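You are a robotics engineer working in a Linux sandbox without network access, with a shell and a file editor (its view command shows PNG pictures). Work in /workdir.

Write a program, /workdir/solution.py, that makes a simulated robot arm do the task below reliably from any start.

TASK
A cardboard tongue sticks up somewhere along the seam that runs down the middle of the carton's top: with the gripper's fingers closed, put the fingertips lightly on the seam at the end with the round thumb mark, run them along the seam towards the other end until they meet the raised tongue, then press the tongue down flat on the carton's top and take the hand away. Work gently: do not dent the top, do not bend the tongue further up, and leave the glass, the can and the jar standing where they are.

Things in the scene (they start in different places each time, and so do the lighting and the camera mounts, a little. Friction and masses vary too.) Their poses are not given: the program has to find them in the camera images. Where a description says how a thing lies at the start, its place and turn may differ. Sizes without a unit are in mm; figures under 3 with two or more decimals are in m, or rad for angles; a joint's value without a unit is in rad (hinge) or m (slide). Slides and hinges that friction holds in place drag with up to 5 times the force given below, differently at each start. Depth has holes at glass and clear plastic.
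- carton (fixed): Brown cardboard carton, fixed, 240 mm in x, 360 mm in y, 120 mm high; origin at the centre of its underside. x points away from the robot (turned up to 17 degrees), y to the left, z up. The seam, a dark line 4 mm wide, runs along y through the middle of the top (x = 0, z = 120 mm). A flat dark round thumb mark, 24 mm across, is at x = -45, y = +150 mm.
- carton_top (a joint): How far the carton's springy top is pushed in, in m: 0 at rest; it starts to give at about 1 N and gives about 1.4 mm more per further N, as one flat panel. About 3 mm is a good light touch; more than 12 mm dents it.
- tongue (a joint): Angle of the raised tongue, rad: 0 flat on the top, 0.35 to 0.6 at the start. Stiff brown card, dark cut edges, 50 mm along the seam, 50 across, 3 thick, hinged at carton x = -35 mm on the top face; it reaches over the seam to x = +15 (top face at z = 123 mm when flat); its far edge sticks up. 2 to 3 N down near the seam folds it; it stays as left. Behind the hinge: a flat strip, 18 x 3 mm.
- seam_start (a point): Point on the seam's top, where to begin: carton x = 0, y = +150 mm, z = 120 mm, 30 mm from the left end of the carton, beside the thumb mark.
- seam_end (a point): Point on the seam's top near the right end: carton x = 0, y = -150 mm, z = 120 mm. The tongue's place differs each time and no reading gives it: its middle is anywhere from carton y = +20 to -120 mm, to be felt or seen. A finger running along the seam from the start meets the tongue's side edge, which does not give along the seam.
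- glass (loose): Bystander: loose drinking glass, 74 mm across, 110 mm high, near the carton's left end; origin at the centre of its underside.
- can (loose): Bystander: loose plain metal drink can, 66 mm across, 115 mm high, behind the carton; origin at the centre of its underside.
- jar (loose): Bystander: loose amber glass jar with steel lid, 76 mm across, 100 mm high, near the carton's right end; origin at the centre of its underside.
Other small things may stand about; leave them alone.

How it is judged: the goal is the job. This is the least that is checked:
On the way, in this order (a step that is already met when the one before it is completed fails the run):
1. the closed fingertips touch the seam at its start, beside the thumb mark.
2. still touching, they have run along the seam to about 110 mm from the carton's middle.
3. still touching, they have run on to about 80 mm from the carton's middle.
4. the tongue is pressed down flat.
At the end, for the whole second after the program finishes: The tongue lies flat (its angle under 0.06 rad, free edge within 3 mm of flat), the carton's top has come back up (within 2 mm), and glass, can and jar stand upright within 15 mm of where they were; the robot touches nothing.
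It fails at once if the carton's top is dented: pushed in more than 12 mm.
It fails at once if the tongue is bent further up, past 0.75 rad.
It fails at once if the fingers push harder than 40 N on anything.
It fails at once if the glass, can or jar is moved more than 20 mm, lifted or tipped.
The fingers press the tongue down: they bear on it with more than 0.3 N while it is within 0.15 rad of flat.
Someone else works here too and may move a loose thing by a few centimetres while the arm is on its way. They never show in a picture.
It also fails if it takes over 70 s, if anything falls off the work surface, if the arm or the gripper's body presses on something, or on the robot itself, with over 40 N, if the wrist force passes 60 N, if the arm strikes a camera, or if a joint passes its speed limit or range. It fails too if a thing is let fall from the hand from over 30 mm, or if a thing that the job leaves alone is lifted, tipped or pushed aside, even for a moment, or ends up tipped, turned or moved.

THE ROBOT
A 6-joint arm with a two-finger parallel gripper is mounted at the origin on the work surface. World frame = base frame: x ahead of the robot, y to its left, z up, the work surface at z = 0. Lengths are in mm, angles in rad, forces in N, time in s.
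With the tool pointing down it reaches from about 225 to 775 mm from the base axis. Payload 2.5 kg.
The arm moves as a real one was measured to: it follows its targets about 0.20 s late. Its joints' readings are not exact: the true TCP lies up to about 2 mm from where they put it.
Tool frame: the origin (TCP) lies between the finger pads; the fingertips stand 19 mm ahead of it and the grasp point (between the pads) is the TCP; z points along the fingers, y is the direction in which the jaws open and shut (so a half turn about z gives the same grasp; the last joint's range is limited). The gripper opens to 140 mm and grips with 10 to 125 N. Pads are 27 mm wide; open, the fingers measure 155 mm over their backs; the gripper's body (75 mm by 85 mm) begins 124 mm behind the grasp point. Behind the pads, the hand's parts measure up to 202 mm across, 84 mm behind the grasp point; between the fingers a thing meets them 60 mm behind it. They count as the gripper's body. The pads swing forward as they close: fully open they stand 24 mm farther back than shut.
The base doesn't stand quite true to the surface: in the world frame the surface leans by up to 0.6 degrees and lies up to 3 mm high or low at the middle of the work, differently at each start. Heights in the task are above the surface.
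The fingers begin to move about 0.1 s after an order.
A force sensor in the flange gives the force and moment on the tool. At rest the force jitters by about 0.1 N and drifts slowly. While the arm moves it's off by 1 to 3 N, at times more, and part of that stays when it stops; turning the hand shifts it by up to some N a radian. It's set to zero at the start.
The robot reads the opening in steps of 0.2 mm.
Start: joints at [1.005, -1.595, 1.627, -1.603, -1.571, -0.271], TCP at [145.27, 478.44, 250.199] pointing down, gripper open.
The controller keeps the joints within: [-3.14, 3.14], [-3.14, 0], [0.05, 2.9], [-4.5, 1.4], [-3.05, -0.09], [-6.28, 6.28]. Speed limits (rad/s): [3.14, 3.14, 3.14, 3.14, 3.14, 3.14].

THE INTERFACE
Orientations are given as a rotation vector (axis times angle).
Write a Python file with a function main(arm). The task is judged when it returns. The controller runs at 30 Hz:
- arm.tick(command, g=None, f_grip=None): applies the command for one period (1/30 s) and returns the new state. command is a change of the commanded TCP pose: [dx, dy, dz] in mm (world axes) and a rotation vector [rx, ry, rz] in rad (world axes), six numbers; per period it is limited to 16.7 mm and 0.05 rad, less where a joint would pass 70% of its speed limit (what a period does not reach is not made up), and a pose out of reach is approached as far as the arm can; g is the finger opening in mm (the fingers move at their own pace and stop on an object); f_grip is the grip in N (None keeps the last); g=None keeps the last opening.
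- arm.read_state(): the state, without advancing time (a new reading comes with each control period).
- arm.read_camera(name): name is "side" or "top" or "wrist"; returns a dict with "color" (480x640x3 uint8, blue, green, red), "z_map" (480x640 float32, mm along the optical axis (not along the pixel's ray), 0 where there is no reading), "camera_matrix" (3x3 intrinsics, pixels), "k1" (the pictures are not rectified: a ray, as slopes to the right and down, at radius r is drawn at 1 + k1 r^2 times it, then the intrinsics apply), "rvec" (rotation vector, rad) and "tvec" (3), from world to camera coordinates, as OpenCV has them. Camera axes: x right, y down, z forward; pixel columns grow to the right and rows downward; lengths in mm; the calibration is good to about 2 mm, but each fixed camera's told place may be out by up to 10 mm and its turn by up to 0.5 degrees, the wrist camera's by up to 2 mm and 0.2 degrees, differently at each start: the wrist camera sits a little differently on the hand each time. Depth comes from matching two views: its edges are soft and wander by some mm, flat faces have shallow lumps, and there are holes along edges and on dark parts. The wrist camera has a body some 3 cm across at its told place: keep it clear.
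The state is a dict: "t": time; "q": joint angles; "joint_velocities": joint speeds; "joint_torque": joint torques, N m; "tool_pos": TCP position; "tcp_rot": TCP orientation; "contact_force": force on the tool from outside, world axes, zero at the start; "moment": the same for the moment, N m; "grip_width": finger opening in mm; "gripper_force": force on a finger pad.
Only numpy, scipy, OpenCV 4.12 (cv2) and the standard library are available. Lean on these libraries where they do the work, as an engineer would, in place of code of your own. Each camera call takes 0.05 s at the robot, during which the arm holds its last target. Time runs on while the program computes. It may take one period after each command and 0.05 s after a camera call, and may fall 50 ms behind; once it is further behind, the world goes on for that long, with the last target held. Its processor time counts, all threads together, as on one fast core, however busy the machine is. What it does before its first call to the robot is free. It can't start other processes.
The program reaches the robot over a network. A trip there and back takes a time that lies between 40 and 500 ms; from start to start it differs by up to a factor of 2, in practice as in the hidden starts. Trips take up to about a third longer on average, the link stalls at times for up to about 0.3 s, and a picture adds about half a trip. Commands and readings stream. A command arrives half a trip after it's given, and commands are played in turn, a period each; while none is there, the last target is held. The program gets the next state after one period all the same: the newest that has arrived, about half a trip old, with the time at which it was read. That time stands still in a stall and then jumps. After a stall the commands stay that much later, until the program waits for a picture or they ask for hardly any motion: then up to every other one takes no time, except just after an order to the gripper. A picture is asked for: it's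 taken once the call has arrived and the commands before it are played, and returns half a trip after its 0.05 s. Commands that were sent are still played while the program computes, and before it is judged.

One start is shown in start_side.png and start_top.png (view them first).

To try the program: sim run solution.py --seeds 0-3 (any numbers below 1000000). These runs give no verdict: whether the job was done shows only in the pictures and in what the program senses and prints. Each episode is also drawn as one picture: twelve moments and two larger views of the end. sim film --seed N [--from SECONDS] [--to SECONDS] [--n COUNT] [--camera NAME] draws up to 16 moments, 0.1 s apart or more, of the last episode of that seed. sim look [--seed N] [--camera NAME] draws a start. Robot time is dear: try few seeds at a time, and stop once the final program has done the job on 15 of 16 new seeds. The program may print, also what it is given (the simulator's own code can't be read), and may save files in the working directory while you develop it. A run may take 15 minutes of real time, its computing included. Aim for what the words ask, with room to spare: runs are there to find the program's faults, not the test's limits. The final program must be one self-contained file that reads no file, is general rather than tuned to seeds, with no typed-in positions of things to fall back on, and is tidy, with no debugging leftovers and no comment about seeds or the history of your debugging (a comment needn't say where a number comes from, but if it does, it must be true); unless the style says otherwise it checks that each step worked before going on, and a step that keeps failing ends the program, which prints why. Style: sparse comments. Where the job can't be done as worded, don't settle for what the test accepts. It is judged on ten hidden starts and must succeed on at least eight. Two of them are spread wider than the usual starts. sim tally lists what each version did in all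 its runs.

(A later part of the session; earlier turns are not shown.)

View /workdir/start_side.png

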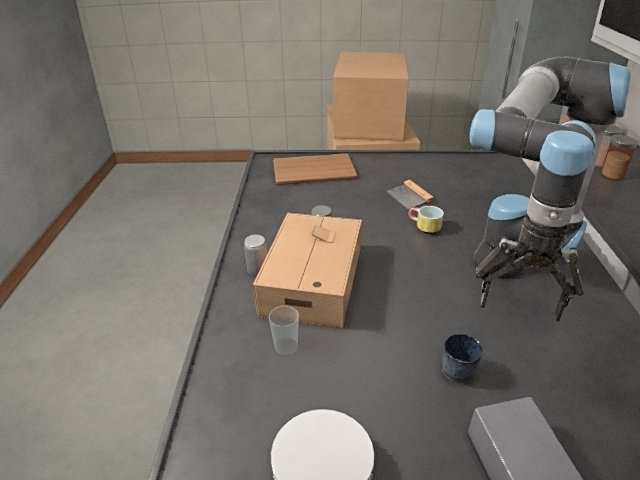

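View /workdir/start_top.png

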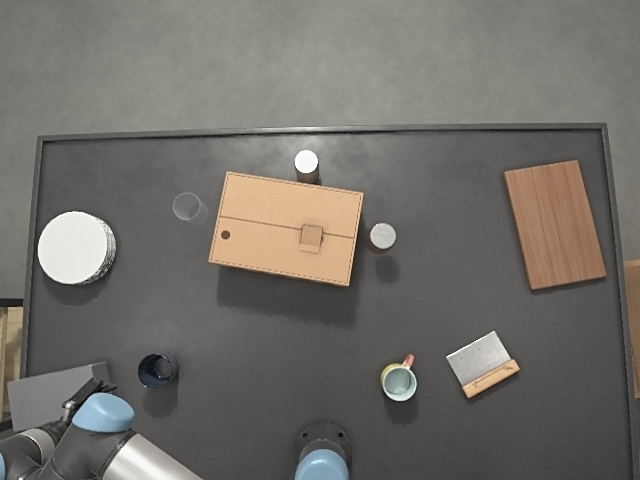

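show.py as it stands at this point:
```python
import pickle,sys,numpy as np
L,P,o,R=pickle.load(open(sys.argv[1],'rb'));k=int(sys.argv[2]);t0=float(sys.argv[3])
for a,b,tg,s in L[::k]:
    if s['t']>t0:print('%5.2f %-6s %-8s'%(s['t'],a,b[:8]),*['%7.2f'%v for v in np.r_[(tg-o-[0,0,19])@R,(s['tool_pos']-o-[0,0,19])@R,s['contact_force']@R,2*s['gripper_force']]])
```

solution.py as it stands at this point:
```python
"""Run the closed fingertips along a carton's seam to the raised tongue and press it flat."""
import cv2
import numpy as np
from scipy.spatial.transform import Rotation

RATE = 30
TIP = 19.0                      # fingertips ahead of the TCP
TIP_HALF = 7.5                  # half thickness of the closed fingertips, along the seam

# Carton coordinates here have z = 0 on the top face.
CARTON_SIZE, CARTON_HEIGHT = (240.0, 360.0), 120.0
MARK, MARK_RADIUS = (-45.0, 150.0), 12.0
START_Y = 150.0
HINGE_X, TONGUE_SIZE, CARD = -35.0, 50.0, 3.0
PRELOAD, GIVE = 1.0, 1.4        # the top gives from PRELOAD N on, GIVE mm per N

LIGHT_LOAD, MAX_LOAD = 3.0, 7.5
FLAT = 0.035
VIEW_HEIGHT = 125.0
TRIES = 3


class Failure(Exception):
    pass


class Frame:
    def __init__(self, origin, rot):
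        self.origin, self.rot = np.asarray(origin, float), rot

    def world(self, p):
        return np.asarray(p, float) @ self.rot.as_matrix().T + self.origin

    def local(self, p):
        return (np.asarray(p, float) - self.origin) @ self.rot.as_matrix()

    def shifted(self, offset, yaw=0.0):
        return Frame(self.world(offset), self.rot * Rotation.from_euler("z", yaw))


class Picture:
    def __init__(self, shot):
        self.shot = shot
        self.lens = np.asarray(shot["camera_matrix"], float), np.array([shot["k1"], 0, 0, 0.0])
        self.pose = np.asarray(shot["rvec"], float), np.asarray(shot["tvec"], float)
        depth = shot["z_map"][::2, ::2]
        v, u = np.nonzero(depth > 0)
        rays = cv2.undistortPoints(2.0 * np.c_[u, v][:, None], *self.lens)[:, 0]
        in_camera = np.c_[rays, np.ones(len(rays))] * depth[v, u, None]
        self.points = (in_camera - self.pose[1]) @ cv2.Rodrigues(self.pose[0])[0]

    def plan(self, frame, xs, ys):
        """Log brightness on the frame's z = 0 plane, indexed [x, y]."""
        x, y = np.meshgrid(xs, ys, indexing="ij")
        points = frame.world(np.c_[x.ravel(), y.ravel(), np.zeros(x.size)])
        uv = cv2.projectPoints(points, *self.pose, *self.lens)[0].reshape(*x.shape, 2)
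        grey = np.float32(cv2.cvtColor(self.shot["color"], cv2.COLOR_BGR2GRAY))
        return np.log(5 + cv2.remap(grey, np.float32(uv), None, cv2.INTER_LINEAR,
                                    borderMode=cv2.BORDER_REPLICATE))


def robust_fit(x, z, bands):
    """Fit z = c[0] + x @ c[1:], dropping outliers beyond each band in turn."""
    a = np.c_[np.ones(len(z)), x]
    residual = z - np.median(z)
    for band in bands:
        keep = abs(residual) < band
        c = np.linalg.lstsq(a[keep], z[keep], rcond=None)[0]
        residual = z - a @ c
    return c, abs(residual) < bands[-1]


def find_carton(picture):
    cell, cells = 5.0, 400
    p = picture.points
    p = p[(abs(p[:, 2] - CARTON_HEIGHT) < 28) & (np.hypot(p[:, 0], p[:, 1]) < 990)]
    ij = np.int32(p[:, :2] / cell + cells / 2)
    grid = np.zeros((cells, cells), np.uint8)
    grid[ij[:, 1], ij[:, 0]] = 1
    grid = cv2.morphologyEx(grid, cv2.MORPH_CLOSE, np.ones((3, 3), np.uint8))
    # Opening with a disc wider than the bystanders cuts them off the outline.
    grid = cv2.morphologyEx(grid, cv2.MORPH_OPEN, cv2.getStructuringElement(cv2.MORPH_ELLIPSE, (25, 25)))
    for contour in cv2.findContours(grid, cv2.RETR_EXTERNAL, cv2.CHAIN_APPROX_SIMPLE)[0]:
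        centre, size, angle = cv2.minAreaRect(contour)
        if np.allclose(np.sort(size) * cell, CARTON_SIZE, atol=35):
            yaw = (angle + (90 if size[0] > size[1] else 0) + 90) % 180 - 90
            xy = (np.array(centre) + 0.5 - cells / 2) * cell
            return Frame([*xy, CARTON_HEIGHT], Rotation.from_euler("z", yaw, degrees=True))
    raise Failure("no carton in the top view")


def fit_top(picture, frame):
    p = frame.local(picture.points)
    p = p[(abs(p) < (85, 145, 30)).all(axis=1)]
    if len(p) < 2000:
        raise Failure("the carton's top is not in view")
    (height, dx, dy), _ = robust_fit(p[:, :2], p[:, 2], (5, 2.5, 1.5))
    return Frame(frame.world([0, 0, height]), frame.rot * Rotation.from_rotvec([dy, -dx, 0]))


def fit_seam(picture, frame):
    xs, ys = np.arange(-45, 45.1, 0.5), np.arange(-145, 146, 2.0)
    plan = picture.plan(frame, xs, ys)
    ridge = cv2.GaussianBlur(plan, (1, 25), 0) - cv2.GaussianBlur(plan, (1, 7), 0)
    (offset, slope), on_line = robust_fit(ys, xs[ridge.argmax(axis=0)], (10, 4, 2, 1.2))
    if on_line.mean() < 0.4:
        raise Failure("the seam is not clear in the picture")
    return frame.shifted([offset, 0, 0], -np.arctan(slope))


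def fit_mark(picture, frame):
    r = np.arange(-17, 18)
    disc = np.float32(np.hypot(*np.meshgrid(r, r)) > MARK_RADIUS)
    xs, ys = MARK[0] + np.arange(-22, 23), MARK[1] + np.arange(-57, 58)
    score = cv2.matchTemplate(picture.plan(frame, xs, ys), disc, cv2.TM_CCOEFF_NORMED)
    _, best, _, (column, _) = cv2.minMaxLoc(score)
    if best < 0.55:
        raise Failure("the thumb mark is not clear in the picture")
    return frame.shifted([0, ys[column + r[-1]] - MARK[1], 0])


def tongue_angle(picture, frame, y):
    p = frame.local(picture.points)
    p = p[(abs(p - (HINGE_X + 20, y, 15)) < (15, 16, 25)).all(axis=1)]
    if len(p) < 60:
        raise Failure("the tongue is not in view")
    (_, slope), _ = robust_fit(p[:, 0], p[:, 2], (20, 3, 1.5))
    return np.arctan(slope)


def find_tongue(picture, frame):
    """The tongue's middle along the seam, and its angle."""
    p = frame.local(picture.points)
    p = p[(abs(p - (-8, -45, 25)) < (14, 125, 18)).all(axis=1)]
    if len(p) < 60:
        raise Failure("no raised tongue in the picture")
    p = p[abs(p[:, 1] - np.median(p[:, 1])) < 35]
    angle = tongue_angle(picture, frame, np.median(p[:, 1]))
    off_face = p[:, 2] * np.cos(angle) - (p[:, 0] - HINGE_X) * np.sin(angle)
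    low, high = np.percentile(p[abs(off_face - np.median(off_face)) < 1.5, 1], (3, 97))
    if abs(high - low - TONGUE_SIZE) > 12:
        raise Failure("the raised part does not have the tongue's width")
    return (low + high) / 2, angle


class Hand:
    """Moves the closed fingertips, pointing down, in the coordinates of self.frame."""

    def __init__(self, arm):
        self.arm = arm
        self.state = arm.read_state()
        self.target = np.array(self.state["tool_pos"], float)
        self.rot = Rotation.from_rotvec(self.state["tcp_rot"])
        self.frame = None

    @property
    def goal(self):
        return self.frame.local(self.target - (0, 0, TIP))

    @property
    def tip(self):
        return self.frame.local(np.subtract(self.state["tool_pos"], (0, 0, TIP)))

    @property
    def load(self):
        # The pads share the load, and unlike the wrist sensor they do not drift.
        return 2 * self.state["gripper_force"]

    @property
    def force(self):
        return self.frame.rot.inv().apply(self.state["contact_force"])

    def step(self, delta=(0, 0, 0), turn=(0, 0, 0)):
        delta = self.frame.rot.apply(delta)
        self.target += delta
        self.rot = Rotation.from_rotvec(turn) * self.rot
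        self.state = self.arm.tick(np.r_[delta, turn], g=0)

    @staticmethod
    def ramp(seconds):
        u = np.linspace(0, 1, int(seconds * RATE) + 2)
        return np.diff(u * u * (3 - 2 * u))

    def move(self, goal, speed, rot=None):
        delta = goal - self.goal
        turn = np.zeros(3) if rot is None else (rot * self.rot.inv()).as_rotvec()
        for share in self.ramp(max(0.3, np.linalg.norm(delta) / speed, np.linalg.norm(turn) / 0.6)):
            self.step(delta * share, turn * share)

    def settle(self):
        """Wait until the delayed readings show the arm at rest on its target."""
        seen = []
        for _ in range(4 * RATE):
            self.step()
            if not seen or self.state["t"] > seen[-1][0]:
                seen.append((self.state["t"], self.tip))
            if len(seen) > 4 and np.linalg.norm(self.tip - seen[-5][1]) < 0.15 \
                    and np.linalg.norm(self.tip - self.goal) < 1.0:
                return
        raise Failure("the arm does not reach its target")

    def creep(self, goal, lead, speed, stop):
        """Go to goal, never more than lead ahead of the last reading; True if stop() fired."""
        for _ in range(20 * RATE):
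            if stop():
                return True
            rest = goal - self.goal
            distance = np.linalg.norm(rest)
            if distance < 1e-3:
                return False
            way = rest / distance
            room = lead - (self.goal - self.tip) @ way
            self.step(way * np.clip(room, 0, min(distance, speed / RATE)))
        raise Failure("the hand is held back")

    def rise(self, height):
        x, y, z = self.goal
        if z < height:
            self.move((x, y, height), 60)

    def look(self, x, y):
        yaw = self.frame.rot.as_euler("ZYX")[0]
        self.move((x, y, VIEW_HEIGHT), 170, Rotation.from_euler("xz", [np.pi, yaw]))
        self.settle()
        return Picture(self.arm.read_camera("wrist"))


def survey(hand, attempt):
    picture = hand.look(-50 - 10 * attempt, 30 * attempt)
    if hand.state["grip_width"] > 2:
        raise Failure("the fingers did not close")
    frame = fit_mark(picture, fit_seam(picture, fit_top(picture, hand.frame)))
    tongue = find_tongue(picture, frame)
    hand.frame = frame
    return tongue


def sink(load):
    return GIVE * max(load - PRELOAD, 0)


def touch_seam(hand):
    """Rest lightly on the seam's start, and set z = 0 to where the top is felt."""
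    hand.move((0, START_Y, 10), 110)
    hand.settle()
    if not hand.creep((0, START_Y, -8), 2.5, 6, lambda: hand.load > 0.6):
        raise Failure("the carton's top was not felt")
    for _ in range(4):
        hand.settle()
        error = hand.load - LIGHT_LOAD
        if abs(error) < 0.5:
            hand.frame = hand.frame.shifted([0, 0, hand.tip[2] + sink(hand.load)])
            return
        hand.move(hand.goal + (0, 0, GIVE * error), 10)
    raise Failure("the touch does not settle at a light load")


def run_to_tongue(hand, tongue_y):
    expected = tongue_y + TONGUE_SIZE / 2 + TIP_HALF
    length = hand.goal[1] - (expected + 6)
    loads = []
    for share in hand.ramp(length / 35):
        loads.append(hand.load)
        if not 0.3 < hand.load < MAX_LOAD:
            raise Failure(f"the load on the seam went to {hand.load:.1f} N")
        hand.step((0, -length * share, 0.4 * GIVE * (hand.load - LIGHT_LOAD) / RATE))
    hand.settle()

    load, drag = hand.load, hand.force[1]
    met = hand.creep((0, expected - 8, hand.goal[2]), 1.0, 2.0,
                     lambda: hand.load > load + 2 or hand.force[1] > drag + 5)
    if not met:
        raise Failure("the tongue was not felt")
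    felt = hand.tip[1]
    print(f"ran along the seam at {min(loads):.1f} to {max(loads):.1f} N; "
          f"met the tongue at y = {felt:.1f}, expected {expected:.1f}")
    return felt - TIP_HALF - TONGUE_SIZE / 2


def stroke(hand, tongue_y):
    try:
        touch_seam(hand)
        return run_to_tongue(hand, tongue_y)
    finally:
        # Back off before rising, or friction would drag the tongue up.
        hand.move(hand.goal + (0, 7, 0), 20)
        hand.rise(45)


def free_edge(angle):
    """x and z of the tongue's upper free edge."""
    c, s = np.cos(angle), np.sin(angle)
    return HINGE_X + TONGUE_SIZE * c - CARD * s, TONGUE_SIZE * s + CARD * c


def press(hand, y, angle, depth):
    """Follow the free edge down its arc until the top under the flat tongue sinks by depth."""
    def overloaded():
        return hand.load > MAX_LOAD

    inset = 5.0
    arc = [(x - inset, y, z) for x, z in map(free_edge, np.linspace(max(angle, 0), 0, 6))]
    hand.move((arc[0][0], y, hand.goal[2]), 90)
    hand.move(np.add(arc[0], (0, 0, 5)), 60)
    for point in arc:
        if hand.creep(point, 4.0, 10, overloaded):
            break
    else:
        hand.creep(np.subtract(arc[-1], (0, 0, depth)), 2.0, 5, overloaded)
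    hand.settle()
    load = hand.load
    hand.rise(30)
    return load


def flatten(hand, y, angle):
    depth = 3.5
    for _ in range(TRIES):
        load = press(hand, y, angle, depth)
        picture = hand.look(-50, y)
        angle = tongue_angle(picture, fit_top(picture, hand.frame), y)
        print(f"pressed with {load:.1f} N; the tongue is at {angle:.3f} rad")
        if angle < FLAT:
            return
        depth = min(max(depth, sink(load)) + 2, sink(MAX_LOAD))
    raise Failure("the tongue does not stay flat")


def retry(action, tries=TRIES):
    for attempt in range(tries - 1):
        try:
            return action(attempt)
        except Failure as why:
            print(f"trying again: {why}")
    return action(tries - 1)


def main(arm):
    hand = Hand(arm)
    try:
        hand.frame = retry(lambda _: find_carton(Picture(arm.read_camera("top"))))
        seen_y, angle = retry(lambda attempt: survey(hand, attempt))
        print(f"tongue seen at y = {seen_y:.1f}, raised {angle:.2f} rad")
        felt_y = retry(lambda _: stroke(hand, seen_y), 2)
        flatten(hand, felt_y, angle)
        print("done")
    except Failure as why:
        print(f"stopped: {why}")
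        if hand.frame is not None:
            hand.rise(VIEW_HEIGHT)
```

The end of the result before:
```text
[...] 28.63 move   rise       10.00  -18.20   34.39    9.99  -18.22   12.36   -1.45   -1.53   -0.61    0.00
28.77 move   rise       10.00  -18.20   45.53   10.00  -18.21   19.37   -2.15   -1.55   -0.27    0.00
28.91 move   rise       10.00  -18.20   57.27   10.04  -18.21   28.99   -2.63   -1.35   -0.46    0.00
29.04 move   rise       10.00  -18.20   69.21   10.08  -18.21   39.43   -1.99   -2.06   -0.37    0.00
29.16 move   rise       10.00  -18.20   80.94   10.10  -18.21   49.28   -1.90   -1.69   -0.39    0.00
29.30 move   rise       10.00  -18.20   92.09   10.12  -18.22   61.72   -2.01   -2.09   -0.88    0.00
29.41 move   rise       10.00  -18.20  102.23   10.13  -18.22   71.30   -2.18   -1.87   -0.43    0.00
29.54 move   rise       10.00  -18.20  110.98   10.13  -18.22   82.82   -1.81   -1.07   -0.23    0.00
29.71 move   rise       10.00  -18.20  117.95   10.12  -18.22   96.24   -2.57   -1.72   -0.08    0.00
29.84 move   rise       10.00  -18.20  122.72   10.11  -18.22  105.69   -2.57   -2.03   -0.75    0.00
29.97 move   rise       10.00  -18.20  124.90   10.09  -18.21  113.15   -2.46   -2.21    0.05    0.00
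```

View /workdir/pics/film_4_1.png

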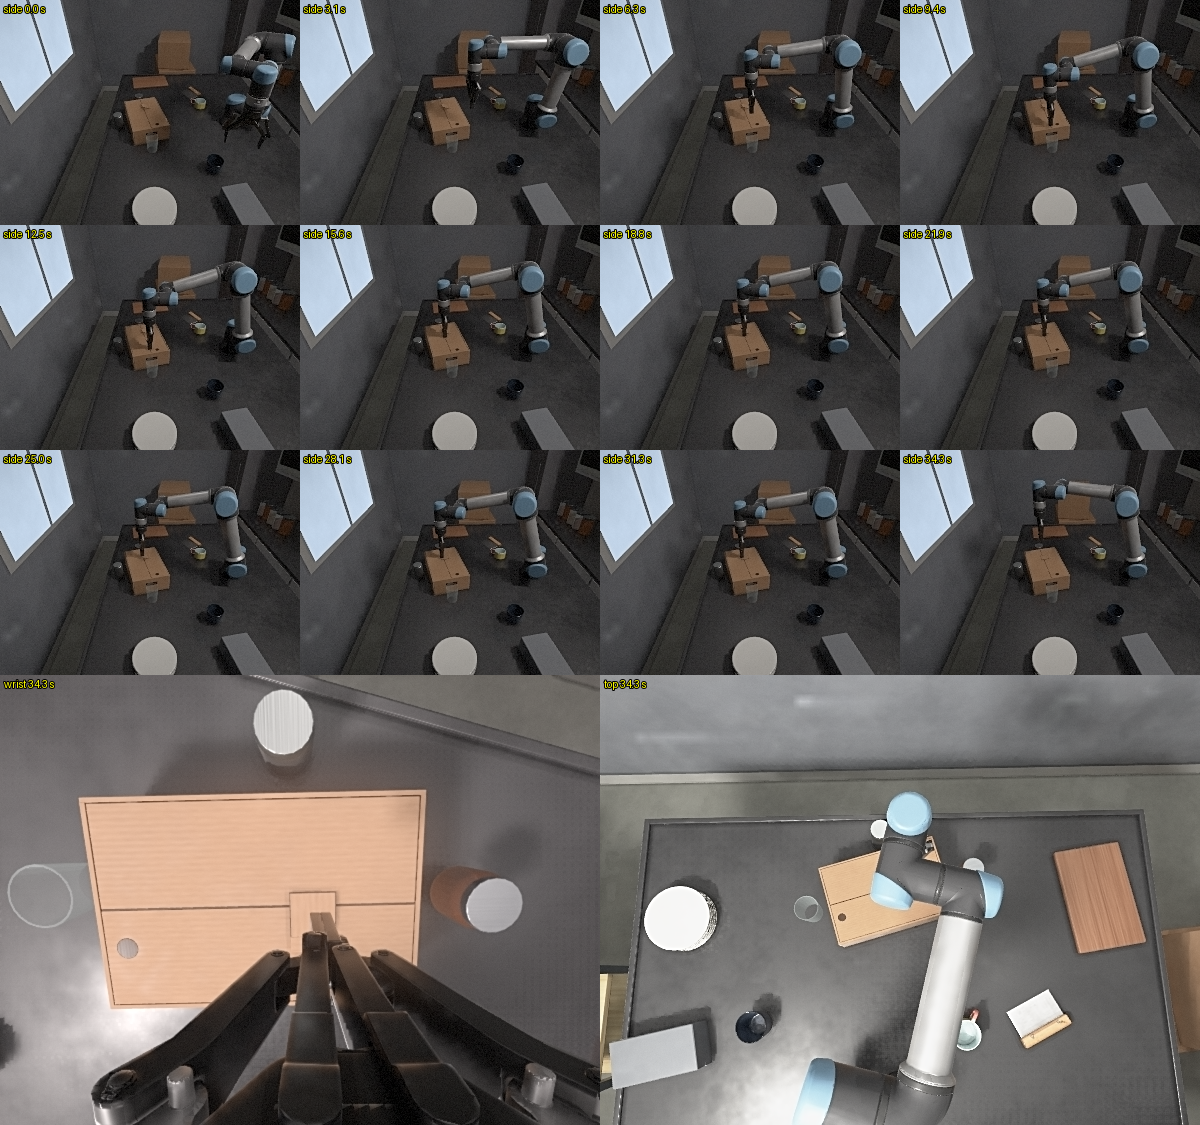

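```bash
cd /workdir; python3 - <<'E'
s=open('solution.py').read()
a=s.index('def press(');b=s.index('def retry(')
s=s[:a]+'''def press(hand, y, angle, extra):
    """Follow the free edge down its arc, then creep until the load rises by extra N."""
    folding = LIGHT_LOAD

    def overloaded():
        nonlocal folding
        folding = max(folding, hand.load)
        return folding > PRESS_LIMIT

    inset = 5.0
    angles = np.linspace(max(angle, NEARLY_FLAT), NEARLY_FLAT, 6)
    arc = [(x - inset, y, z) for x, z in map(free_edge, angles)]
    hand.move((arc[0][0], y, hand.goal[2]), 90)
    hand.move(np.add(arc[0], (0, 0, 5)), 60)
    if not any(hand.creep(point, 3.5, 10, overloaded) for point in arc):
        # The flat tongue is a hard stop, so lead by little more than the arm's flex.
        limit = min(folding + extra, PRESS_LIMIT)
        hand.creep((arc[-1][0], y, -2), 0.45 + folding / ARM_STIFFNESS, 1.5, lambda: hand.load > limit)
    hand.rise(30)
    return folding


def flatten(hand, y, angle):
    for attempt in range(TRIES):
        load = press(hand, y, angle, 1.5 + 3 * attempt)
        picture = hand.look(-50, y)
        angle = tongue_angle(picture, fit_top(picture, hand.frame), y)
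        print(f"folded with {load:.1f} N; the tongue is at {angle:.3f} rad")
        if angle < FLAT:
            return
    raise Failure("the tongue does not stay flat")


'''+s[b:]
s=s.replace('''LIGHT_LOAD, MAX_LOAD = 3.0, 7.5
FLAT = 0.035
''','''LIGHT_LOAD, SEAM_LIMIT, PRESS_LIMIT = 3.0, 7.0, 22.0
NEARLY_FLAT, FLAT = 0.07, 0.035
''').replace('MAX_LOAD','SEAM_LIMIT')
s=s.replace('''along the seam

# Carton''','''along the seam
ARM_STIFFNESS = 10.0            # N per mm, roughly

# Carton''')
s=s.replace('''        for _ in range(4 * RATE):
            self.step()
''','''        for _ in range(int(0.5 * RATE)):
            self.step()
        for _ in range(4 * RATE):
            self.step()
''')
open('solution.py','w').write(s)
E
cat solution.py logtail.py > dev.py; sim run dev.py --seeds 3-6
```

```text
seed 3: ran (34.35 s, 0.13 s of it while the program computed)
  peaks (forces smoothed over 0.04 s; joint_speed as a share of its limit): {'wrist_N': 8.36, 'joint_speed': 0.22}
  printed:
    tongue seen at y = -58.6, raised 0.38 rad
    ran along the seam at 2.9 to 3.1 N; met the tongue at y = -27.7, expected -26.1
    folded with 4.5 N; the tongue is at -0.003 rad
    done
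    /workdir/d/r472_46.pkl [472.1  46.5 115.2] [ 2.67 -0.45  0.24]
seed 4: ran (33.76 s, 0.07 s of it while the program computed)
  peaks (forces smoothed over 0.04 s; joint_speed as a share of its limit): {'wrist_N': 6.62, 'joint_speed': 0.21}
  printed:
    tongue seen at y = -66.4, raised 0.40 rad
    ran along the seam at 2.9 to 3.0 N; met the tongue at y = -35.4, expected -33.9
    folded with 3.0 N; the tongue is at -0.002 rad
    done
    /workdir/d/r507_1.pkl [508.    1.5 122.1] [-14.54   0.47  -0.12]
seed 5: ran (32.97 s, 0.2 s of it while the program computed)
  peaks (forces smoothed over 0.04 s; joint_speed as a share of its limit): {'wrist_N': 6.13, 'joint_speed': 0.19}
  printed:
    tongue seen at y = -64.3, raised 0.37 rad
    ran along the seam at 2.9 to 3.0 N; met the tongue at y = -33.0, expected -31.8
    folded with 3.0 N; the tongue is at 0.002 rad
    done
    /workdir/d/r597_-2.pkl [597.1  -2.6 118.1] [-7.57  0.14  0.51]
seed 6: ran (35.23 s, 0.44 s of it while the program computed)
  peaks (forces smoothed over 0.04 s; joint_speed as a share of its limit): {'wrist_N': 6.44, 'joint_speed': 0.21}
  printed:
    tongue seen at y = -31.0, raised 0.43 rad
    ran along the seam at 2.9 to 3.1 N; met the tongue at y = 1.0, expected 1.5
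    folded with 3.4 N; the tongue is at -0.001 rad
    done
    /workdir/d/r589_-119.pkl [ 589.2 -119.7  121. ] [-4.45  0.55  0.13]
seed 3 drawn, picture: /workdir/pics/film_8_3.png
seed 4 drawn, picture: /workdir/pics/film_8_4.png
seed 5 drawn, picture: /workdir/pics/film_8_5.png
seed 6 drawn, picture: /workdir/pics/film_8_6.png
4 run
```

```bash
cd /workdir; cat > t2.py <<'E'
import solution as S
from solution import *
import pickle,glob
mm=cv2.minMaxLoc; rf=S.robust_fit; rec={}
def m2(s):r=mm(s);rec['mark']=r[1];return r
def r2(x,z,b):
    r=rf(x,z,b)
    if b[0]==10:rec['seam']=r[1].mean()
    return r
cv2.minMaxLoc=m2;S.robust_fit=r2
rng=np.random.default_rng(0);ims=[]
for n in sorted(glob.glob('d/r*.pkl')):
    L,P,o,R=pickle.load(open(n,'rb'))
    f=find_carton(Picture(P[0][1]));p=Picture(P[1][1]);ims.append(P[1][1]['color'])
    g=fit_mark(p,fit_seam(p,fit_top(p,f)));t=find_tongue(p,g)
    pk={k:max([2*s['gripper_force'] for a,b,_,s in L if k in(a,b)]+[0]) for k in('touch_seam','stroke','press','rise')}
    print(n,'coarse err',g.local(f.origin).round(1),(g.rot.inv()*f.rot).as_rotvec(degrees=True).round(1),{k:round(v,2) for k,v in {**rec,**pk}.items()},'felt z',g.local(o)[2].round(1))
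    e=[];bad=0
    for i in range(25):
        h=g.shifted(rng.uniform(-1,1,3)*(30,30,8),rng.uniform(-.06,.06))
        try:
            k=fit_mark(p,fit_seam(p,fit_top(p,h)));tt=find_tongue(p,k);e.append([*g.local(k.world([0,150,0]))-(0,150,0),tt[0]-t[0],tt[1]-t[1]])
        except Failure as w:bad+=1;print('  ',w,g.local(h.origin).round())
    print('  ',bad,abs(np.array(e)).max(0).round(2))
cv2.imwrite('m.png',np.vstack([np.hstack(ims[:3]),np.hstack(ims[3:6])]))
E
python3 t2.py; python3 show.py d/r472_46.pkl 4 27|head -40
```

View /workdir/m.png

```text
d/r472_46.pkl coarse err [ 1.6 -6.   2.3] [-0.2  0.4  1.1] {'seam': np.float64(0.82), 'mark': 0.97, 'touch_seam': 2.94, 'stroke': 6.91, 'press': 6.09, 'rise': 8.32} felt z -2.5
   0 [0.07 0.67 0.04 0.66 0.  ]
d/r494_-34.pkl coarse err [11.4  6.2  0.7] [-0.4 -0.1  0.9] {'seam': np.float64(0.8), 'mark': 0.98, 'touch_seam': 2.93, 'stroke': 6.16, 'press': 20.12, 'rise': 20.12} felt z -1.3
   0 [0.17 0.64 0.03 0.64 0.  ]
d/r507_1.pkl coarse err [-6.2  2.  -3.8] [ 0.1 -0.5  0.1] {'seam': np.float64(0.82), 'mark': 0.97, 'touch_seam': 2.95, 'stroke': 6.7, 'press': 4.53, 'rise': 6.6} felt z -1.7
   0 [0.21 0.77 0.02 0.77 0.  ]
d/r589_-119.pkl coarse err [-0.7 -3.  -3.9] [-0.1 -0.5  1.1] {'seam': np.float64(0.82), 'mark': 0.97, 'touch_seam': 2.91, 'stroke': 6.63, 'press': 4.96, 'rise': 6.09} felt z -2.9
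   0 [0.09 0.81 0.06 0.8  0.  ]
d/r597_-2.pkl coarse err [-3.5  3.  -0.6] [-0.5 -0.1 -0.6] {'seam': np.float64(0.82), 'mark': 0.82, 'touch_seam': 2.94, 'stroke': 6.13, 'press': 4.74, 'rise': 6.08} felt z -2.4
   0 [0.13 0.97 0.04 0.97 0.  ]
d/r615_28.pkl coarse err [-1.4 14.  -0.6] [-0.1 -0.6 -1.3] {'seam': np.float64(0.82), 'mark': 0.95, 'touch_seam': 2.94, 'stroke': 6.42, 'press': 15.58, 'rise': 15.58} felt z -2.1
   0 [0.12 0.91 0.02 0.91 0.  ]
27.02 creep  <genexpr    9.51  -60.17    7.45    9.20  -60.19   10.76   -0.01   -1.22    4.39    4.33
27.17 creep  <genexpr    9.67  -60.17    6.49    9.41  -60.19    9.71    0.15   -1.53    4.21    4.33
27.28 creep  press       9.67  -60.17    6.49    9.56  -60.19    8.87   -0.06   -1.36    4.15    4.33
27.43 creep  press       9.67  -60.17    6.49    9.74  -60.19    7.85   -0.26   -1.45    3.87    4.32
27.54 creep  press       9.67  -60.17    6.49    9.83  -60.19    7.24   -0.28   -1.30    3.66    4.30
27.64 creep  press       9.67  -60.17    6.29    9.87  -60.19    6.98   -0.31   -1.36    4.01    4.28
27.84 creep  press       9.67  -60.17    6.09    9.89  -60.19    6.84   -0.18   -1.41    3.87    4.27
27.92 creep  press       9.67  -60.17    5.93    9.89  -60.19    6.81   -0.15   -1.58    3.94    4.27
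28.07 creep  press       9.67  -60.17    5.80    9.90  -60.19    6.66   -0.02   -1.63    4.02    4.29
28.23 creep  press       9.67  -60.17    5.61    9.92  -60.19    6.43   -0.04   -1.71    3.84    4.31
28.36 creep  press       9.67  -60.17    5.43    9.93  -60.19    6.30   -0.08   -1.50    4.13    4.32
28.51 creep  press       9.67  -60.17    5.30    9.95  -60.19    6.14    0.37   -1.26    4.17    4.33
28.63 creep  press       9.67  -60.17    5.12    9.96  -60.19    5.96    0.34   -1.62    3.80    4.35
28.76 creep  press       9.67  -60.17    4.95    9.97  -60.19    5.83    0.52   -1.32    4.23    4.35
28.90 creep  press       9.67  -60.17    4.80    9.98  -60.19    5.65    0.81   -1.33    4.15    4.37
29.01 creep  press       9.67  -60.17    4.64    9.99  -60.19    5.53    0.82   -1.33    4.06    4.38
29.17 creep  press       9.67  -60.17    4.52   10.01  -60.19    5.36    0.95   -1.28    4.09    4.39
29.30 creep  press       9.67  -60.17    4.35   10.02  -60.19    5.19    1.04   -1.21    4.29    4.40
29.43 creep  press       9.67  -60.17    4.18   10.02  -60.19    5.07    0.90   -1.12    4.22    4.41
29.57 creep  press       9.67  -60.17    4.05   10.03  -60.19    4.90    0.98   -1.13    4.42    4.43
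29.68 creep  press       9.67  -60.17    3.90   10.05  -60.19    4.77    1.40   -1.14    4.44    4.44
29.82 creep  press       9.67  -60.17    3.74   10.06  -60.19    4.62    1.25   -1.10    4.39    4.46
29.96 creep  press       9.67  -60.17    3.60   10.07  -60.19    4.47    1.41   -1.15    4.58    4.48
30.10 creep  press       9.67  -60.17    3.49   10.08  -60.19    4.31    1.60   -1.13    4.64    4.50
30.22 creep  press       9.67  -60.17    3.30   10.09  -60.19    4.19    1.55   -1.10    4.71    4.53
30.37 creep  press       9.67  -60.17    3.17   10.10  -60.19    4.04    1.77   -1.11    4.61    4.57
30.51 creep  press       9.67  -60.17    3.05   10.12  -60.19    3.93    1.23   -0.99    5.95    5.85
30.63 move   rise        9.67  -60.17    6.22   10.12  -60.20    3.86    0.88   -0.83    7.14    7.03
30.73 move   rise        9.67  -60.17   16.52   10.14  -60.20    3.81    0.57   -0.81    8.12    8.00
30.89 move   rise        9.67  -60.17   26.82    9.93  -60.16    4.04    0.70   -1.95   -0.13    0.04
31.01 move   look        9.24  -60.17   30.69    9.56  -60.16    7.41    0.25   -1.54   -1.02    0.00
31.13 move   look        0.34  -60.17   44.84    9.66  -60.19   14.74    0.57   -1.94   -0.42    0.00
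31.30 move   look      -15.71  -60.17   70.40    9.76  -60.22   25.01    0.54   -1.70   -0.54    0.00
31.41 move   look      -33.19  -60.17   98.23    8.20  -60.18   30.30    0.83   -1.41   -1.34    0.00
31.55 move   look      -46.38  -60.17  119.23    0.11  -60.24   44.59    0.60   -1.51   -0.83    0.00
31.68 settle look      -50.00  -60.17  125.00  -11.70  -60.36   64.22    1.10   -1.21   -1.26    0.00
31.84 settle look      -50.00  -60.17  125.00  -29.31  -60.54   93.14    0.67   -1.79   -1.20    0.00
31.98 settle look      -50.00  -60.17  125.00  -41.56  -60.50  112.83   -0.00   -1.97    0.30    0.00
32.05 settle look      -50.00  -60.17  125.00  -45.54  -60.40  118.92    0.13   -1.64   -0.15    0.00
32.23 settle look      -50.00  -60.17  125.00  -49.21  -60.23  124.00    0.50   -1.86   -0.96    0.00
```

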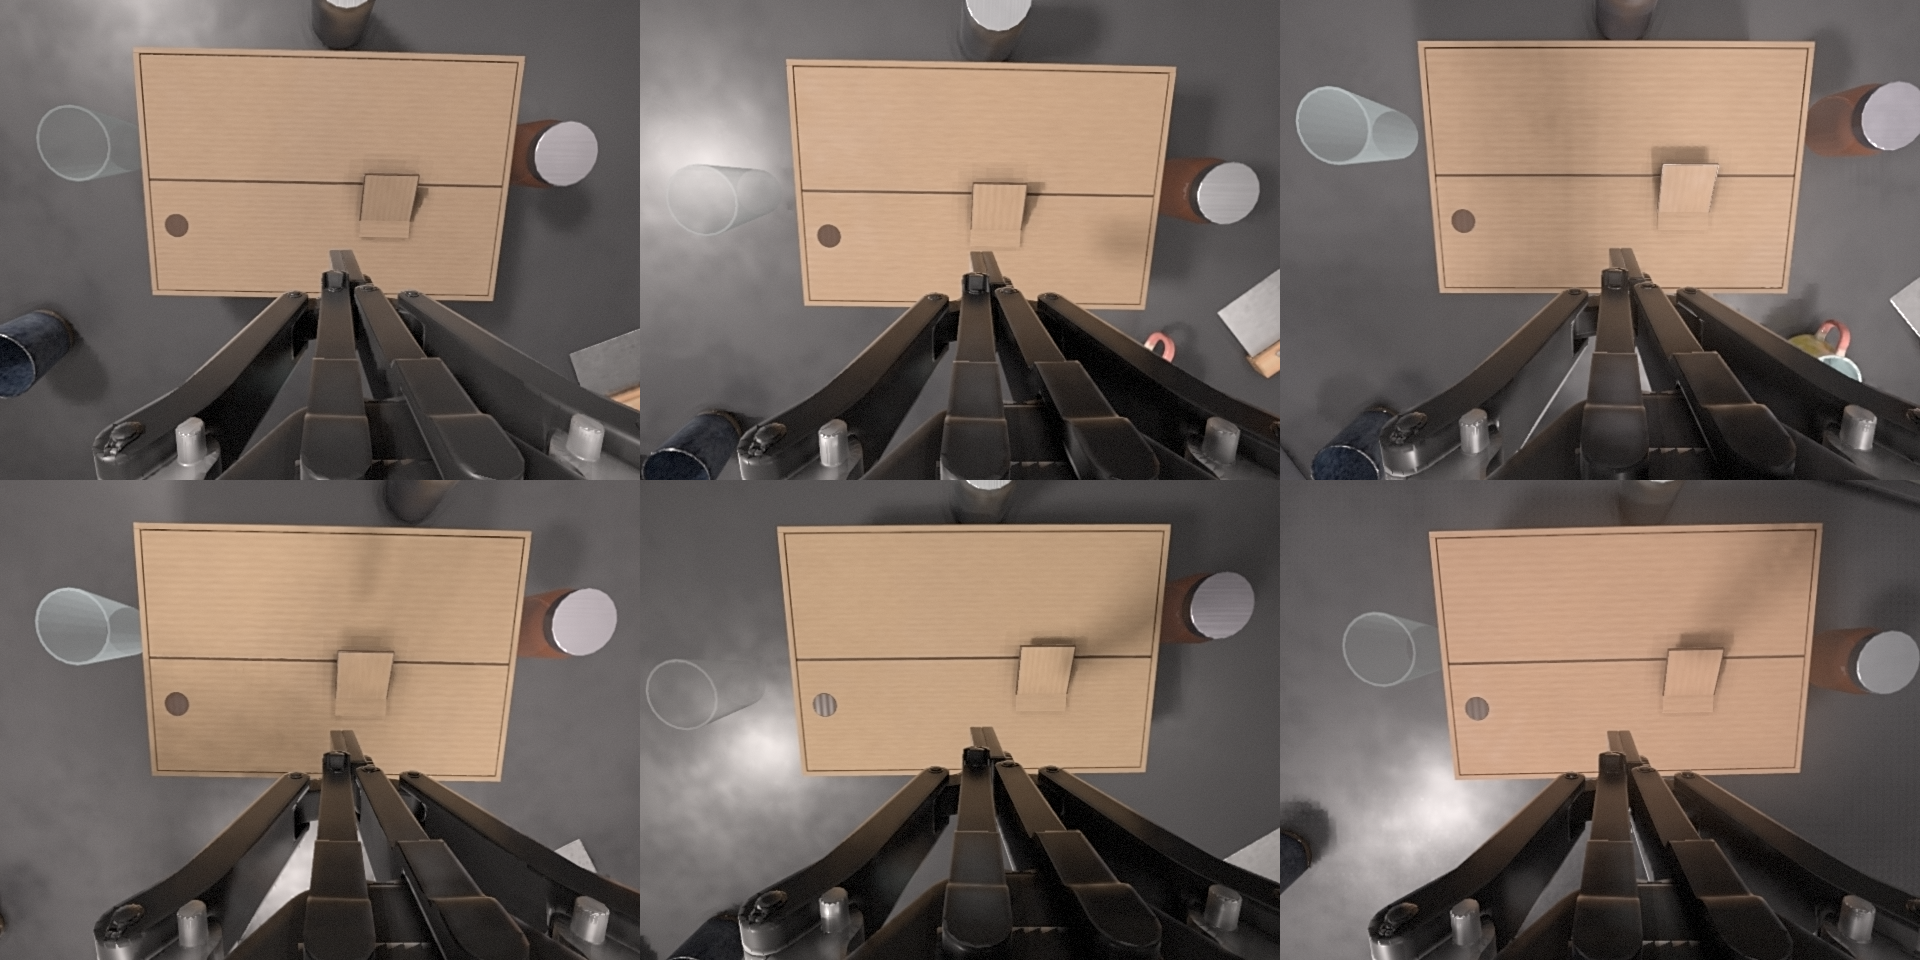

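```bash
cd /workdir; python3 - <<'E'
s=open('solution.py').read()
s=s.replace('"""Log brightness on the frame\'s z = 0 plane, indexed [x, y]."""','"""Brownness on the frame\'s z = 0 plane, indexed [x, y]; low on dark marks, even in glare."""')
s=s.replace('''        grey = np.float32(cv2.cvtColor(self.shot["color"], cv2.COLOR_BGR2GRAY))
        return np.log(5 + cv2.remap(grey, np.float32(uv), None, cv2.INTER_LINEAR,
                                    borderMode=cv2.BORDER_REPLICATE))
''','''        blue, _, red = cv2.split(np.float32(self.shot["color"]))
        brown = np.log(np.maximum(red - 0.6 * blue, 5))
        return cv2.remap(brown, np.float32(uv), None, cv2.INTER_LINEAR, borderMode=cv2.BORDER_REPLICATE)
''')
open('solution.py','w').write(s)
E
python3 t2.py; cat > t3.py <<'E'
exec(open('t2.py').read().split('rng=')[0])
for n in sorted(glob.glob('d/r*.pkl')):
    L,P,o,R=pickle.load(open(n,'rb'))
    f=find_carton(Picture(P[0][1]));p=Picture(P[1][1]);g=fit_mark(p,fit_seam(p,fit_top(p,f)))
    uv=cv2.projectPoints(g.world([[-45,150,0]]),*p.pose,*p.lens)[0].ravel();im=p.shot['color'].copy();out=[]
    for add in(40,80,120,170):
        m=np.zeros((480,640),np.float32);cv2.circle(m,tuple(np.int32(uv.round())),12,1,-1)
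        p.shot['color']=np.uint8(np.clip(im+add*m[...,None],0,255))
        try:k=fit_mark(p,g);out.append((round(rec['mark'],2),g.local(k.origin)[1].round(1).item()))
        except Failure:out.append(('fail',round(rec['mark'],2)))
    print(out)
E
python3 t3.py
```

```text
d/r472_46.pkl coarse err [ 1.6 -6.   2.3] [-0.2  0.4  1.1] {'seam': np.float64(0.82), 'mark': 0.96, 'touch_seam': 2.94, 'stroke': 6.91, 'press': 6.09, 'rise': 8.32} felt z -2.5
   0 [0.06 0.69 0.04 0.69 0.  ]
d/r494_-34.pkl coarse err [11.4  6.2  0.7] [-0.4 -0.1  0.9] {'seam': np.float64(0.8), 'mark': 0.97, 'touch_seam': 2.93, 'stroke': 6.16, 'press': 20.12, 'rise': 20.12} felt z -1.3
   0 [0.16 0.62 0.03 0.63 0.  ]
d/r507_1.pkl coarse err [-6.2  2.  -3.8] [ 0.1 -0.5  0.1] {'seam': np.float64(0.82), 'mark': 0.97, 'touch_seam': 2.95, 'stroke': 6.7, 'press': 4.53, 'rise': 6.6} felt z -1.7
   0 [0.19 0.79 0.02 0.79 0.  ]
d/r589_-119.pkl coarse err [-0.7 -3.  -3.9] [-0.1 -0.5  1.1] {'seam': np.float64(0.82), 'mark': 0.97, 'touch_seam': 2.91, 'stroke': 6.63, 'press': 4.96, 'rise': 6.09} felt z -2.9
   0 [0.1  0.66 0.06 0.66 0.  ]
d/r597_-2.pkl coarse err [-3.4  2.  -0.6] [-0.5 -0.1 -0.6] {'seam': np.float64(0.82), 'mark': 0.93, 'touch_seam': 2.94, 'stroke': 6.13, 'press': 4.74, 'rise': 6.08} felt z -2.4
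   0 [0.12 0.8  0.04 0.81 0.  ]
d/r615_28.pkl coarse err [-1.4 14.  -0.6] [-0.1 -0.6 -1.3] {'seam': np.float64(0.82), 'mark': 0.96, 'touch_seam': 2.94, 'stroke': 6.42, 'press': 15.58, 'rise': 15.58} felt z -2.1
   0 [0.1  0.91 0.02 0.91 0.  ]
[(0.96, 0.0), (0.88, -1.0), ('fail', 0.31), ('fail', 0.52)]
[(0.96, 0.0), (0.93, -1.0), ('fail', 0.42), (0.85, 0.0)]
[(0.95, 0.0), (0.86, 0.0), ('fail', 0.32), (0.79, -1.0)]
[(0.95, 1.0), (0.85, 1.0), ('fail', 0.33), ('fail', 0.33)]
[(0.92, -1.0), (0.77, -1.0), (0.62, -2.0), (0.84, -1.0)]
[(0.95, 1.0), (0.88, 2.0), ('fail', 0.53), (0.89, 1.0)]
```

```bash
cd /workdir; sed -i 's/red - 0.6 \* blue/red - 0.8 * blue/; s/30 \* attempt)/40 * attempt)/' solution.py; python3 t2.py | cut -c1-130; python3 t3.py
```

```text
d/r472_46.pkl coarse err [ 1.6 -6.   2.3] [-0.2  0.4  1.1] {'seam': np.float64(0.82), 'mark': 0.96, 'touch_seam': 2.94, 'stroke': 
   0 [0.07 0.69 0.04 0.69 0.  ]
d/r494_-34.pkl coarse err [11.4  6.2  0.7] [-0.4 -0.1  0.9] {'seam': np.float64(0.79), 'mark': 0.96, 'touch_seam': 2.93, 'stroke':
   0 [0.13 0.55 0.03 0.55 0.  ]
d/r507_1.pkl coarse err [-6.2  2.  -3.8] [ 0.1 -0.5  0.1] {'seam': np.float64(0.82), 'mark': 0.96, 'touch_seam': 2.95, 'stroke': 6
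   0 [0.19 0.87 0.02 0.87 0.  ]
d/r589_-119.pkl coarse err [-0.7 -3.  -3.9] [-0.1 -0.5  1.1] {'seam': np.float64(0.82), 'mark': 0.96, 'touch_seam': 2.91, 'stroke'
   0 [0.1  0.66 0.06 0.66 0.  ]
d/r597_-2.pkl coarse err [-3.4  2.  -0.6] [-0.5 -0.1 -0.5] {'seam': np.float64(0.82), 'mark': 0.94, 'touch_seam': 2.94, 'stroke': 
   0 [0.09 0.8  0.04 0.81 0.  ]
d/r615_28.pkl coarse err [-1.4 14.  -0.6] [-0.1 -0.6 -1.3] {'seam': np.float64(0.82), 'mark': 0.95, 'touch_seam': 2.94, 'stroke': 
   0 [0.11 0.91 0.02 0.91 0.  ]
[(0.95, 0.0), (0.93, 0.0), (0.81, 1.0), (0.91, 0.0)]
[(0.95, 0.0), (0.94, -1.0), (0.76, 0.0), (0.93, 1.0)]
[(0.94, 0.0), (0.93, 0.0), (0.8, 1.0), (0.95, 0.0)]
[(0.95, 1.0), (0.93, 1.0), (0.87, 2.0), (0.89, 0.0)]
[(0.93, 0.0), (0.92, -1.0), (0.87, 1.0), (0.96, 0.0)]
[(0.94, 1.0), (0.92, 1.0), (0.86, -1.0), (0.96, 0.0)]
```

```bash
cd /workdir; sim run solution.py --seeds 100-107
```

```text
seed 100: ran (32.85 s, 0.28 s of it while the program computed)
  peaks (forces smoothed over 0.04 s; joint_speed as a share of its limit): {'wrist_N': 9.9, 'joint_speed': 0.19}
  printed:
    tongue seen at y = -36.5, raised 0.57 rad
    ran along the seam at 2.8 to 2.9 N; met the tongue at y = -3.0, expected -4.0
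    folded with 7.9 N; the tongue is at -0.002 rad
    done
seed 101: ran (31.9 s, 0.23 s of it while the program computed)
  peaks (forces smoothed over 0.04 s; joint_speed as a share of its limit): {'wrist_N': 10.67, 'joint_speed': 0.2}
  printed:
    tongue seen at y = 7.4, raised 0.44 rad
    ran along the seam at 2.9 to 3.0 N; met the tongue at y = 40.7, expected 39.9
    folded with 7.5 N; the tongue is at 0.010 rad
    done
seed 102: ran (35.25 s, 0.16 s of it while the program computed)
  peaks (forces smoothed over 0.04 s; joint_speed as a share of its limit): {'wrist_N': 6.18, 'joint_speed': 0.19}
  printed:
    tongue seen at y = -53.8, raised 0.50 rad
    ran along the seam at 2.9 to 2.9 N; met the tongue at y = -22.8, expected -21.3
    folded with 3.0 N; the tongue is at -0.006 rad
    done
seed 103: ran (34.35 s, 0.27 s of it while the program computed)
  peaks (forces smoothed over 0.04 s; joint_speed as a share of its limit): {'wrist_N': 11.02, 'joint_speed': 0.26}
  printed:
    tongue seen at y = -106.2, raised 0.51 rad
    ran along the seam at 2.9 to 3.0 N; met the tongue at y = -72.6, expected -73.7
    folded with 6.6 N; the tongue is at 0.001 rad
    done
seed 104: ran (34.8 s, 0.08 s of it while the program computed)
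  peaks (forces smoothed over 0.04 s; joint_speed as a share of its limit): {'wrist_N': 6.09, 'joint_speed': 0.19}
  printed:
    tongue seen at y = -14.1, raised 0.45 rad
    ran along the seam at 2.9 to 2.9 N; met the tongue at y = 16.7, expected 18.4
    folded with 3.4 N; the tongue is at -0.002 rad
    done
seed 105: ran (33.99 s, 0.23 s of it while the program computed)
  peaks (forces smoothed over 0.04 s; joint_speed as a share of its limit): {'wrist_N': 6.32, 'joint_speed': 0.16}
  printed:
    tongue seen at y = -89.9, raised 0.50 rad
    ran along the seam at 2.9 to 3.0 N; met the tongue at y = -57.2, expected -57.4
    folded with 3.0 N; the tongue is at -0.004 rad
    done
seed 106: ran (35.21 s, 0.77 s of it while the program computed)
  peaks (forces smoothed over 0.04 s; joint_speed as a share of its limit): {'wrist_N': 9.92, 'joint_speed': 0.25}
  printed:
    tongue seen at y = -101.5, raised 0.40 rad
    ran along the seam at 2.9 to 3.2 N; met the tongue at y = -69.6, expected -69.0
    folded with 6.0 N; the tongue is at 0.000 rad
    done
seed 107: ran (35.59 s, 0.41 s of it while the program computed)
  peaks (forces smoothed over 0.04 s; joint_speed as a share of its limit): {'wrist_N': 8.09, 'joint_speed': 0.2}
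  printed:
    tongue seen at y = -109.0, raised 0.60 rad
    ran along the seam at 2.9 to 3.1 N; met the tongue at y = -75.1, expected -76.5
    folded with 4.7 N; the tongue is at 0.001 rad
    done
seed 100 drawn, picture: /workdir/pics/film_16_100.png
seed 101 drawn, picture: /workdir/pics/film_16_101.png
seed 102 drawn, picture: /workdir/pics/film_16_102.png
seed 103 drawn, picture: /workdir/pics/film_16_103.png
seed 104 drawn, picture: /workdir/pics/film_16_104.png
seed 105 drawn, picture: /workdir/pics/film_16_105.png
seed 106 drawn, picture: /workdir/pics/film_16_106.png
seed 107 drawn, picture: /workdir/pics/film_16_107.png
8 run
```

View /workdir/pics/film_16_101.png

```bash
cd /workdir; sim run solution.py --seeds 108-115
```

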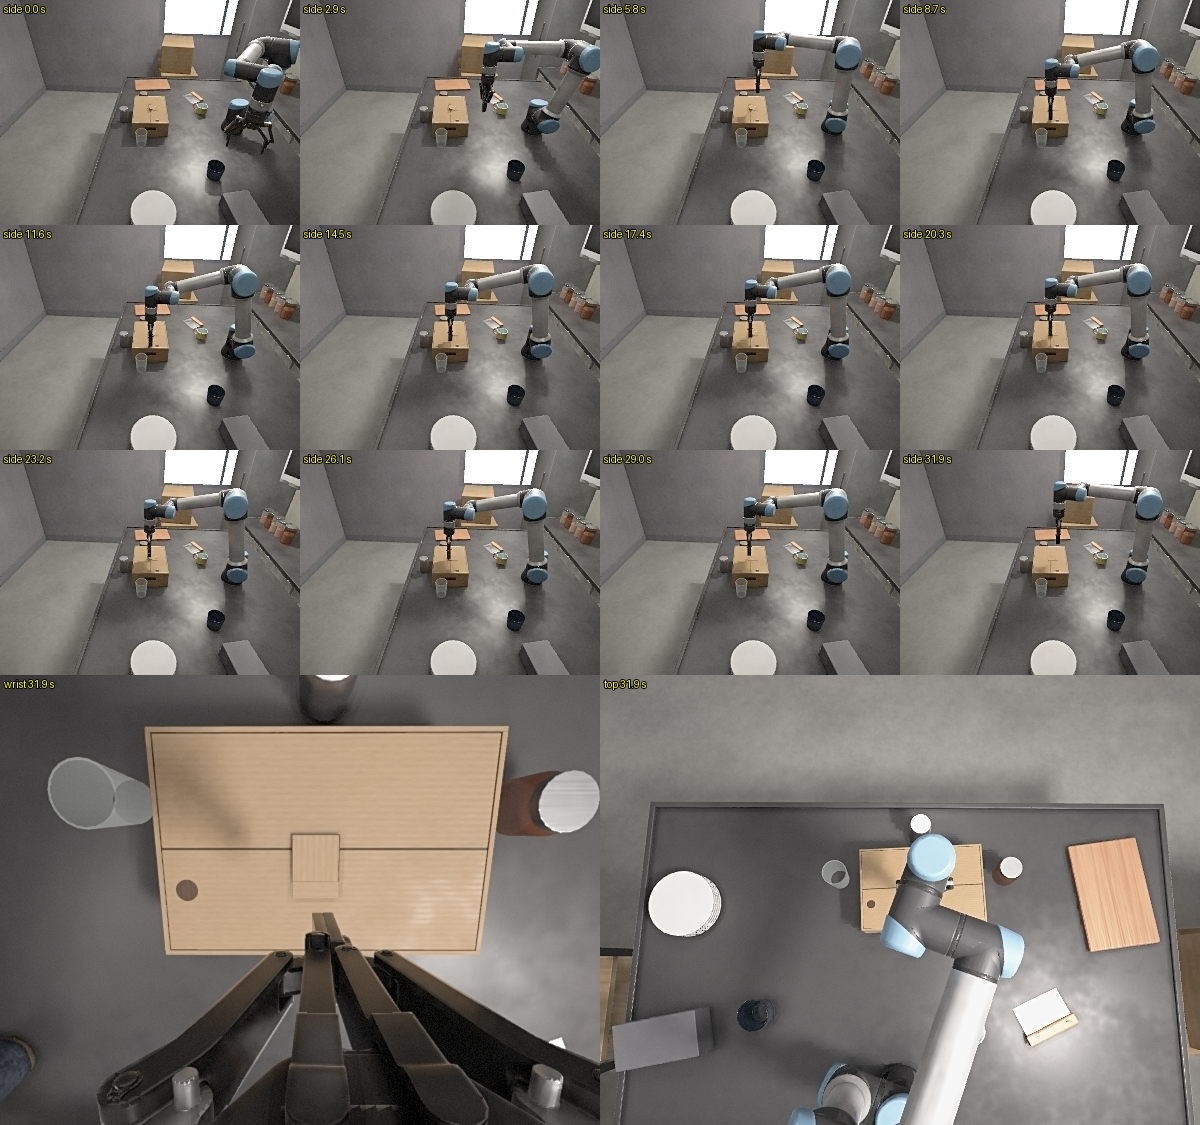

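```text
seed 108: ran (35.49 s, 0.32 s of it while the program computed)
  peaks (forces smoothed over 0.04 s; joint_speed as a share of its limit): {'wrist_N': 9.95, 'joint_speed': 0.21}
  printed:
    tongue seen at y = -109.4, raised 0.58 rad
    ran along the seam at 2.9 to 3.0 N; met the tongue at y = -76.6, expected -76.9
    folded with 5.7 N; the tongue is at 0.001 rad
    done
seed 109: ran (33.94 s, 0.24 s of it while the program computed)
  peaks (forces smoothed over 0.04 s; joint_speed as a share of its limit): {'wrist_N': 10.7, 'joint_speed': 0.2}
  printed:
    tongue seen at y = -91.5, raised 0.48 rad
    ran along the seam at 2.9 to 2.9 N; met the tongue at y = -57.9, expected -59.0
    folded with 6.7 N; the tongue is at -0.013 rad
    done
seed 110: ran (35.16 s, 0.06 s of it while the program computed)
  peaks (forces smoothed over 0.04 s; joint_speed as a share of its limit): {'wrist_N': 8.2, 'joint_speed': 0.18}
  printed:
    tongue seen at y = 3.7, raised 0.53 rad
    ran along the seam at 2.9 to 3.0 N; met the tongue at y = 34.8, expected 36.2
    folded with 4.9 N; the tongue is at 0.002 rad
    done
seed 111: ran (2.46 s, 0.23 s of it while the program computed)
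  peaks (forces smoothed over 0.04 s; joint_speed as a share of its limit): {'wrist_N': 0.02, 'joint_speed': 0.0}
  printed:
    trying again: no carton in the top view
    trying again: no carton in the top view
    stopped: no carton in the top view
seed 112: ran (32.78 s, 0.11 s of it while the program computed)
  peaks (forces smoothed over 0.04 s; joint_speed as a share of its limit): {'wrist_N': 11.17, 'joint_speed': 0.19}
  printed:
    tongue seen at y = -50.0, raised 0.42 rad
    ran along the seam at 2.9 to 3.0 N; met the tongue at y = -17.3, expected -17.5
    folded with 7.5 N; the tongue is at 0.010 rad
    done
seed 113: ran (31.04 s, 0.1 s of it while the program computed)
  peaks (forces smoothed over 0.04 s; joint_speed as a share of its limit): {'wrist_N': 6.54, 'joint_speed': 0.21}
  printed:
    tongue seen at y = 19.9, raised 0.42 rad
    ran along the seam at 2.9 to 2.9 N; met the tongue at y = 52.4, expected 52.4
    folded with 3.2 N; the tongue is at 0.008 rad
    done
seed 114: ran (32.93 s)
  peaks (forces smoothed over 0.04 s; joint_speed as a share of its limit): {'wrist_N': 9.53, 'joint_speed': 0.2}
  printed:
    tongue seen at y = -29.4, raised 0.48 rad
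    ran along the seam at 2.9 to 3.0 N; met the tongue at y = 2.3, expected 3.1
    folded with 6.3 N; the tongue is at -0.005 rad
    done
seed 115: ran (34.01 s)
  peaks (forces smoothed over 0.04 s; joint_speed as a share of its limit): {'wrist_N': 8.0, 'joint_speed': 0.22}
  printed:
    tongue seen at y = -104.0, raised 0.44 rad
    ran along the seam at 2.9 to 3.1 N; met the tongue at y = -72.5, expected -71.5
    folded with 4.6 N; the tongue is at -0.002 rad
    done
seed 108 drawn, picture: /workdir/pics/film_24_108.png
seed 109 drawn, picture: /workdir/pics/film_24_109.png
seed 110 drawn, picture: /workdir/pics/film_24_110.png
seed 112 drawn, picture: /workdir/pics/film_24_112.png
seed 113 drawn, picture: /workdir/pics/film_24_113.png
seed 114 drawn, picture: /workdir/pics/film_24_114.png
seed 115 drawn, picture: /workdir/pics/film_24_115.png
8 run
```

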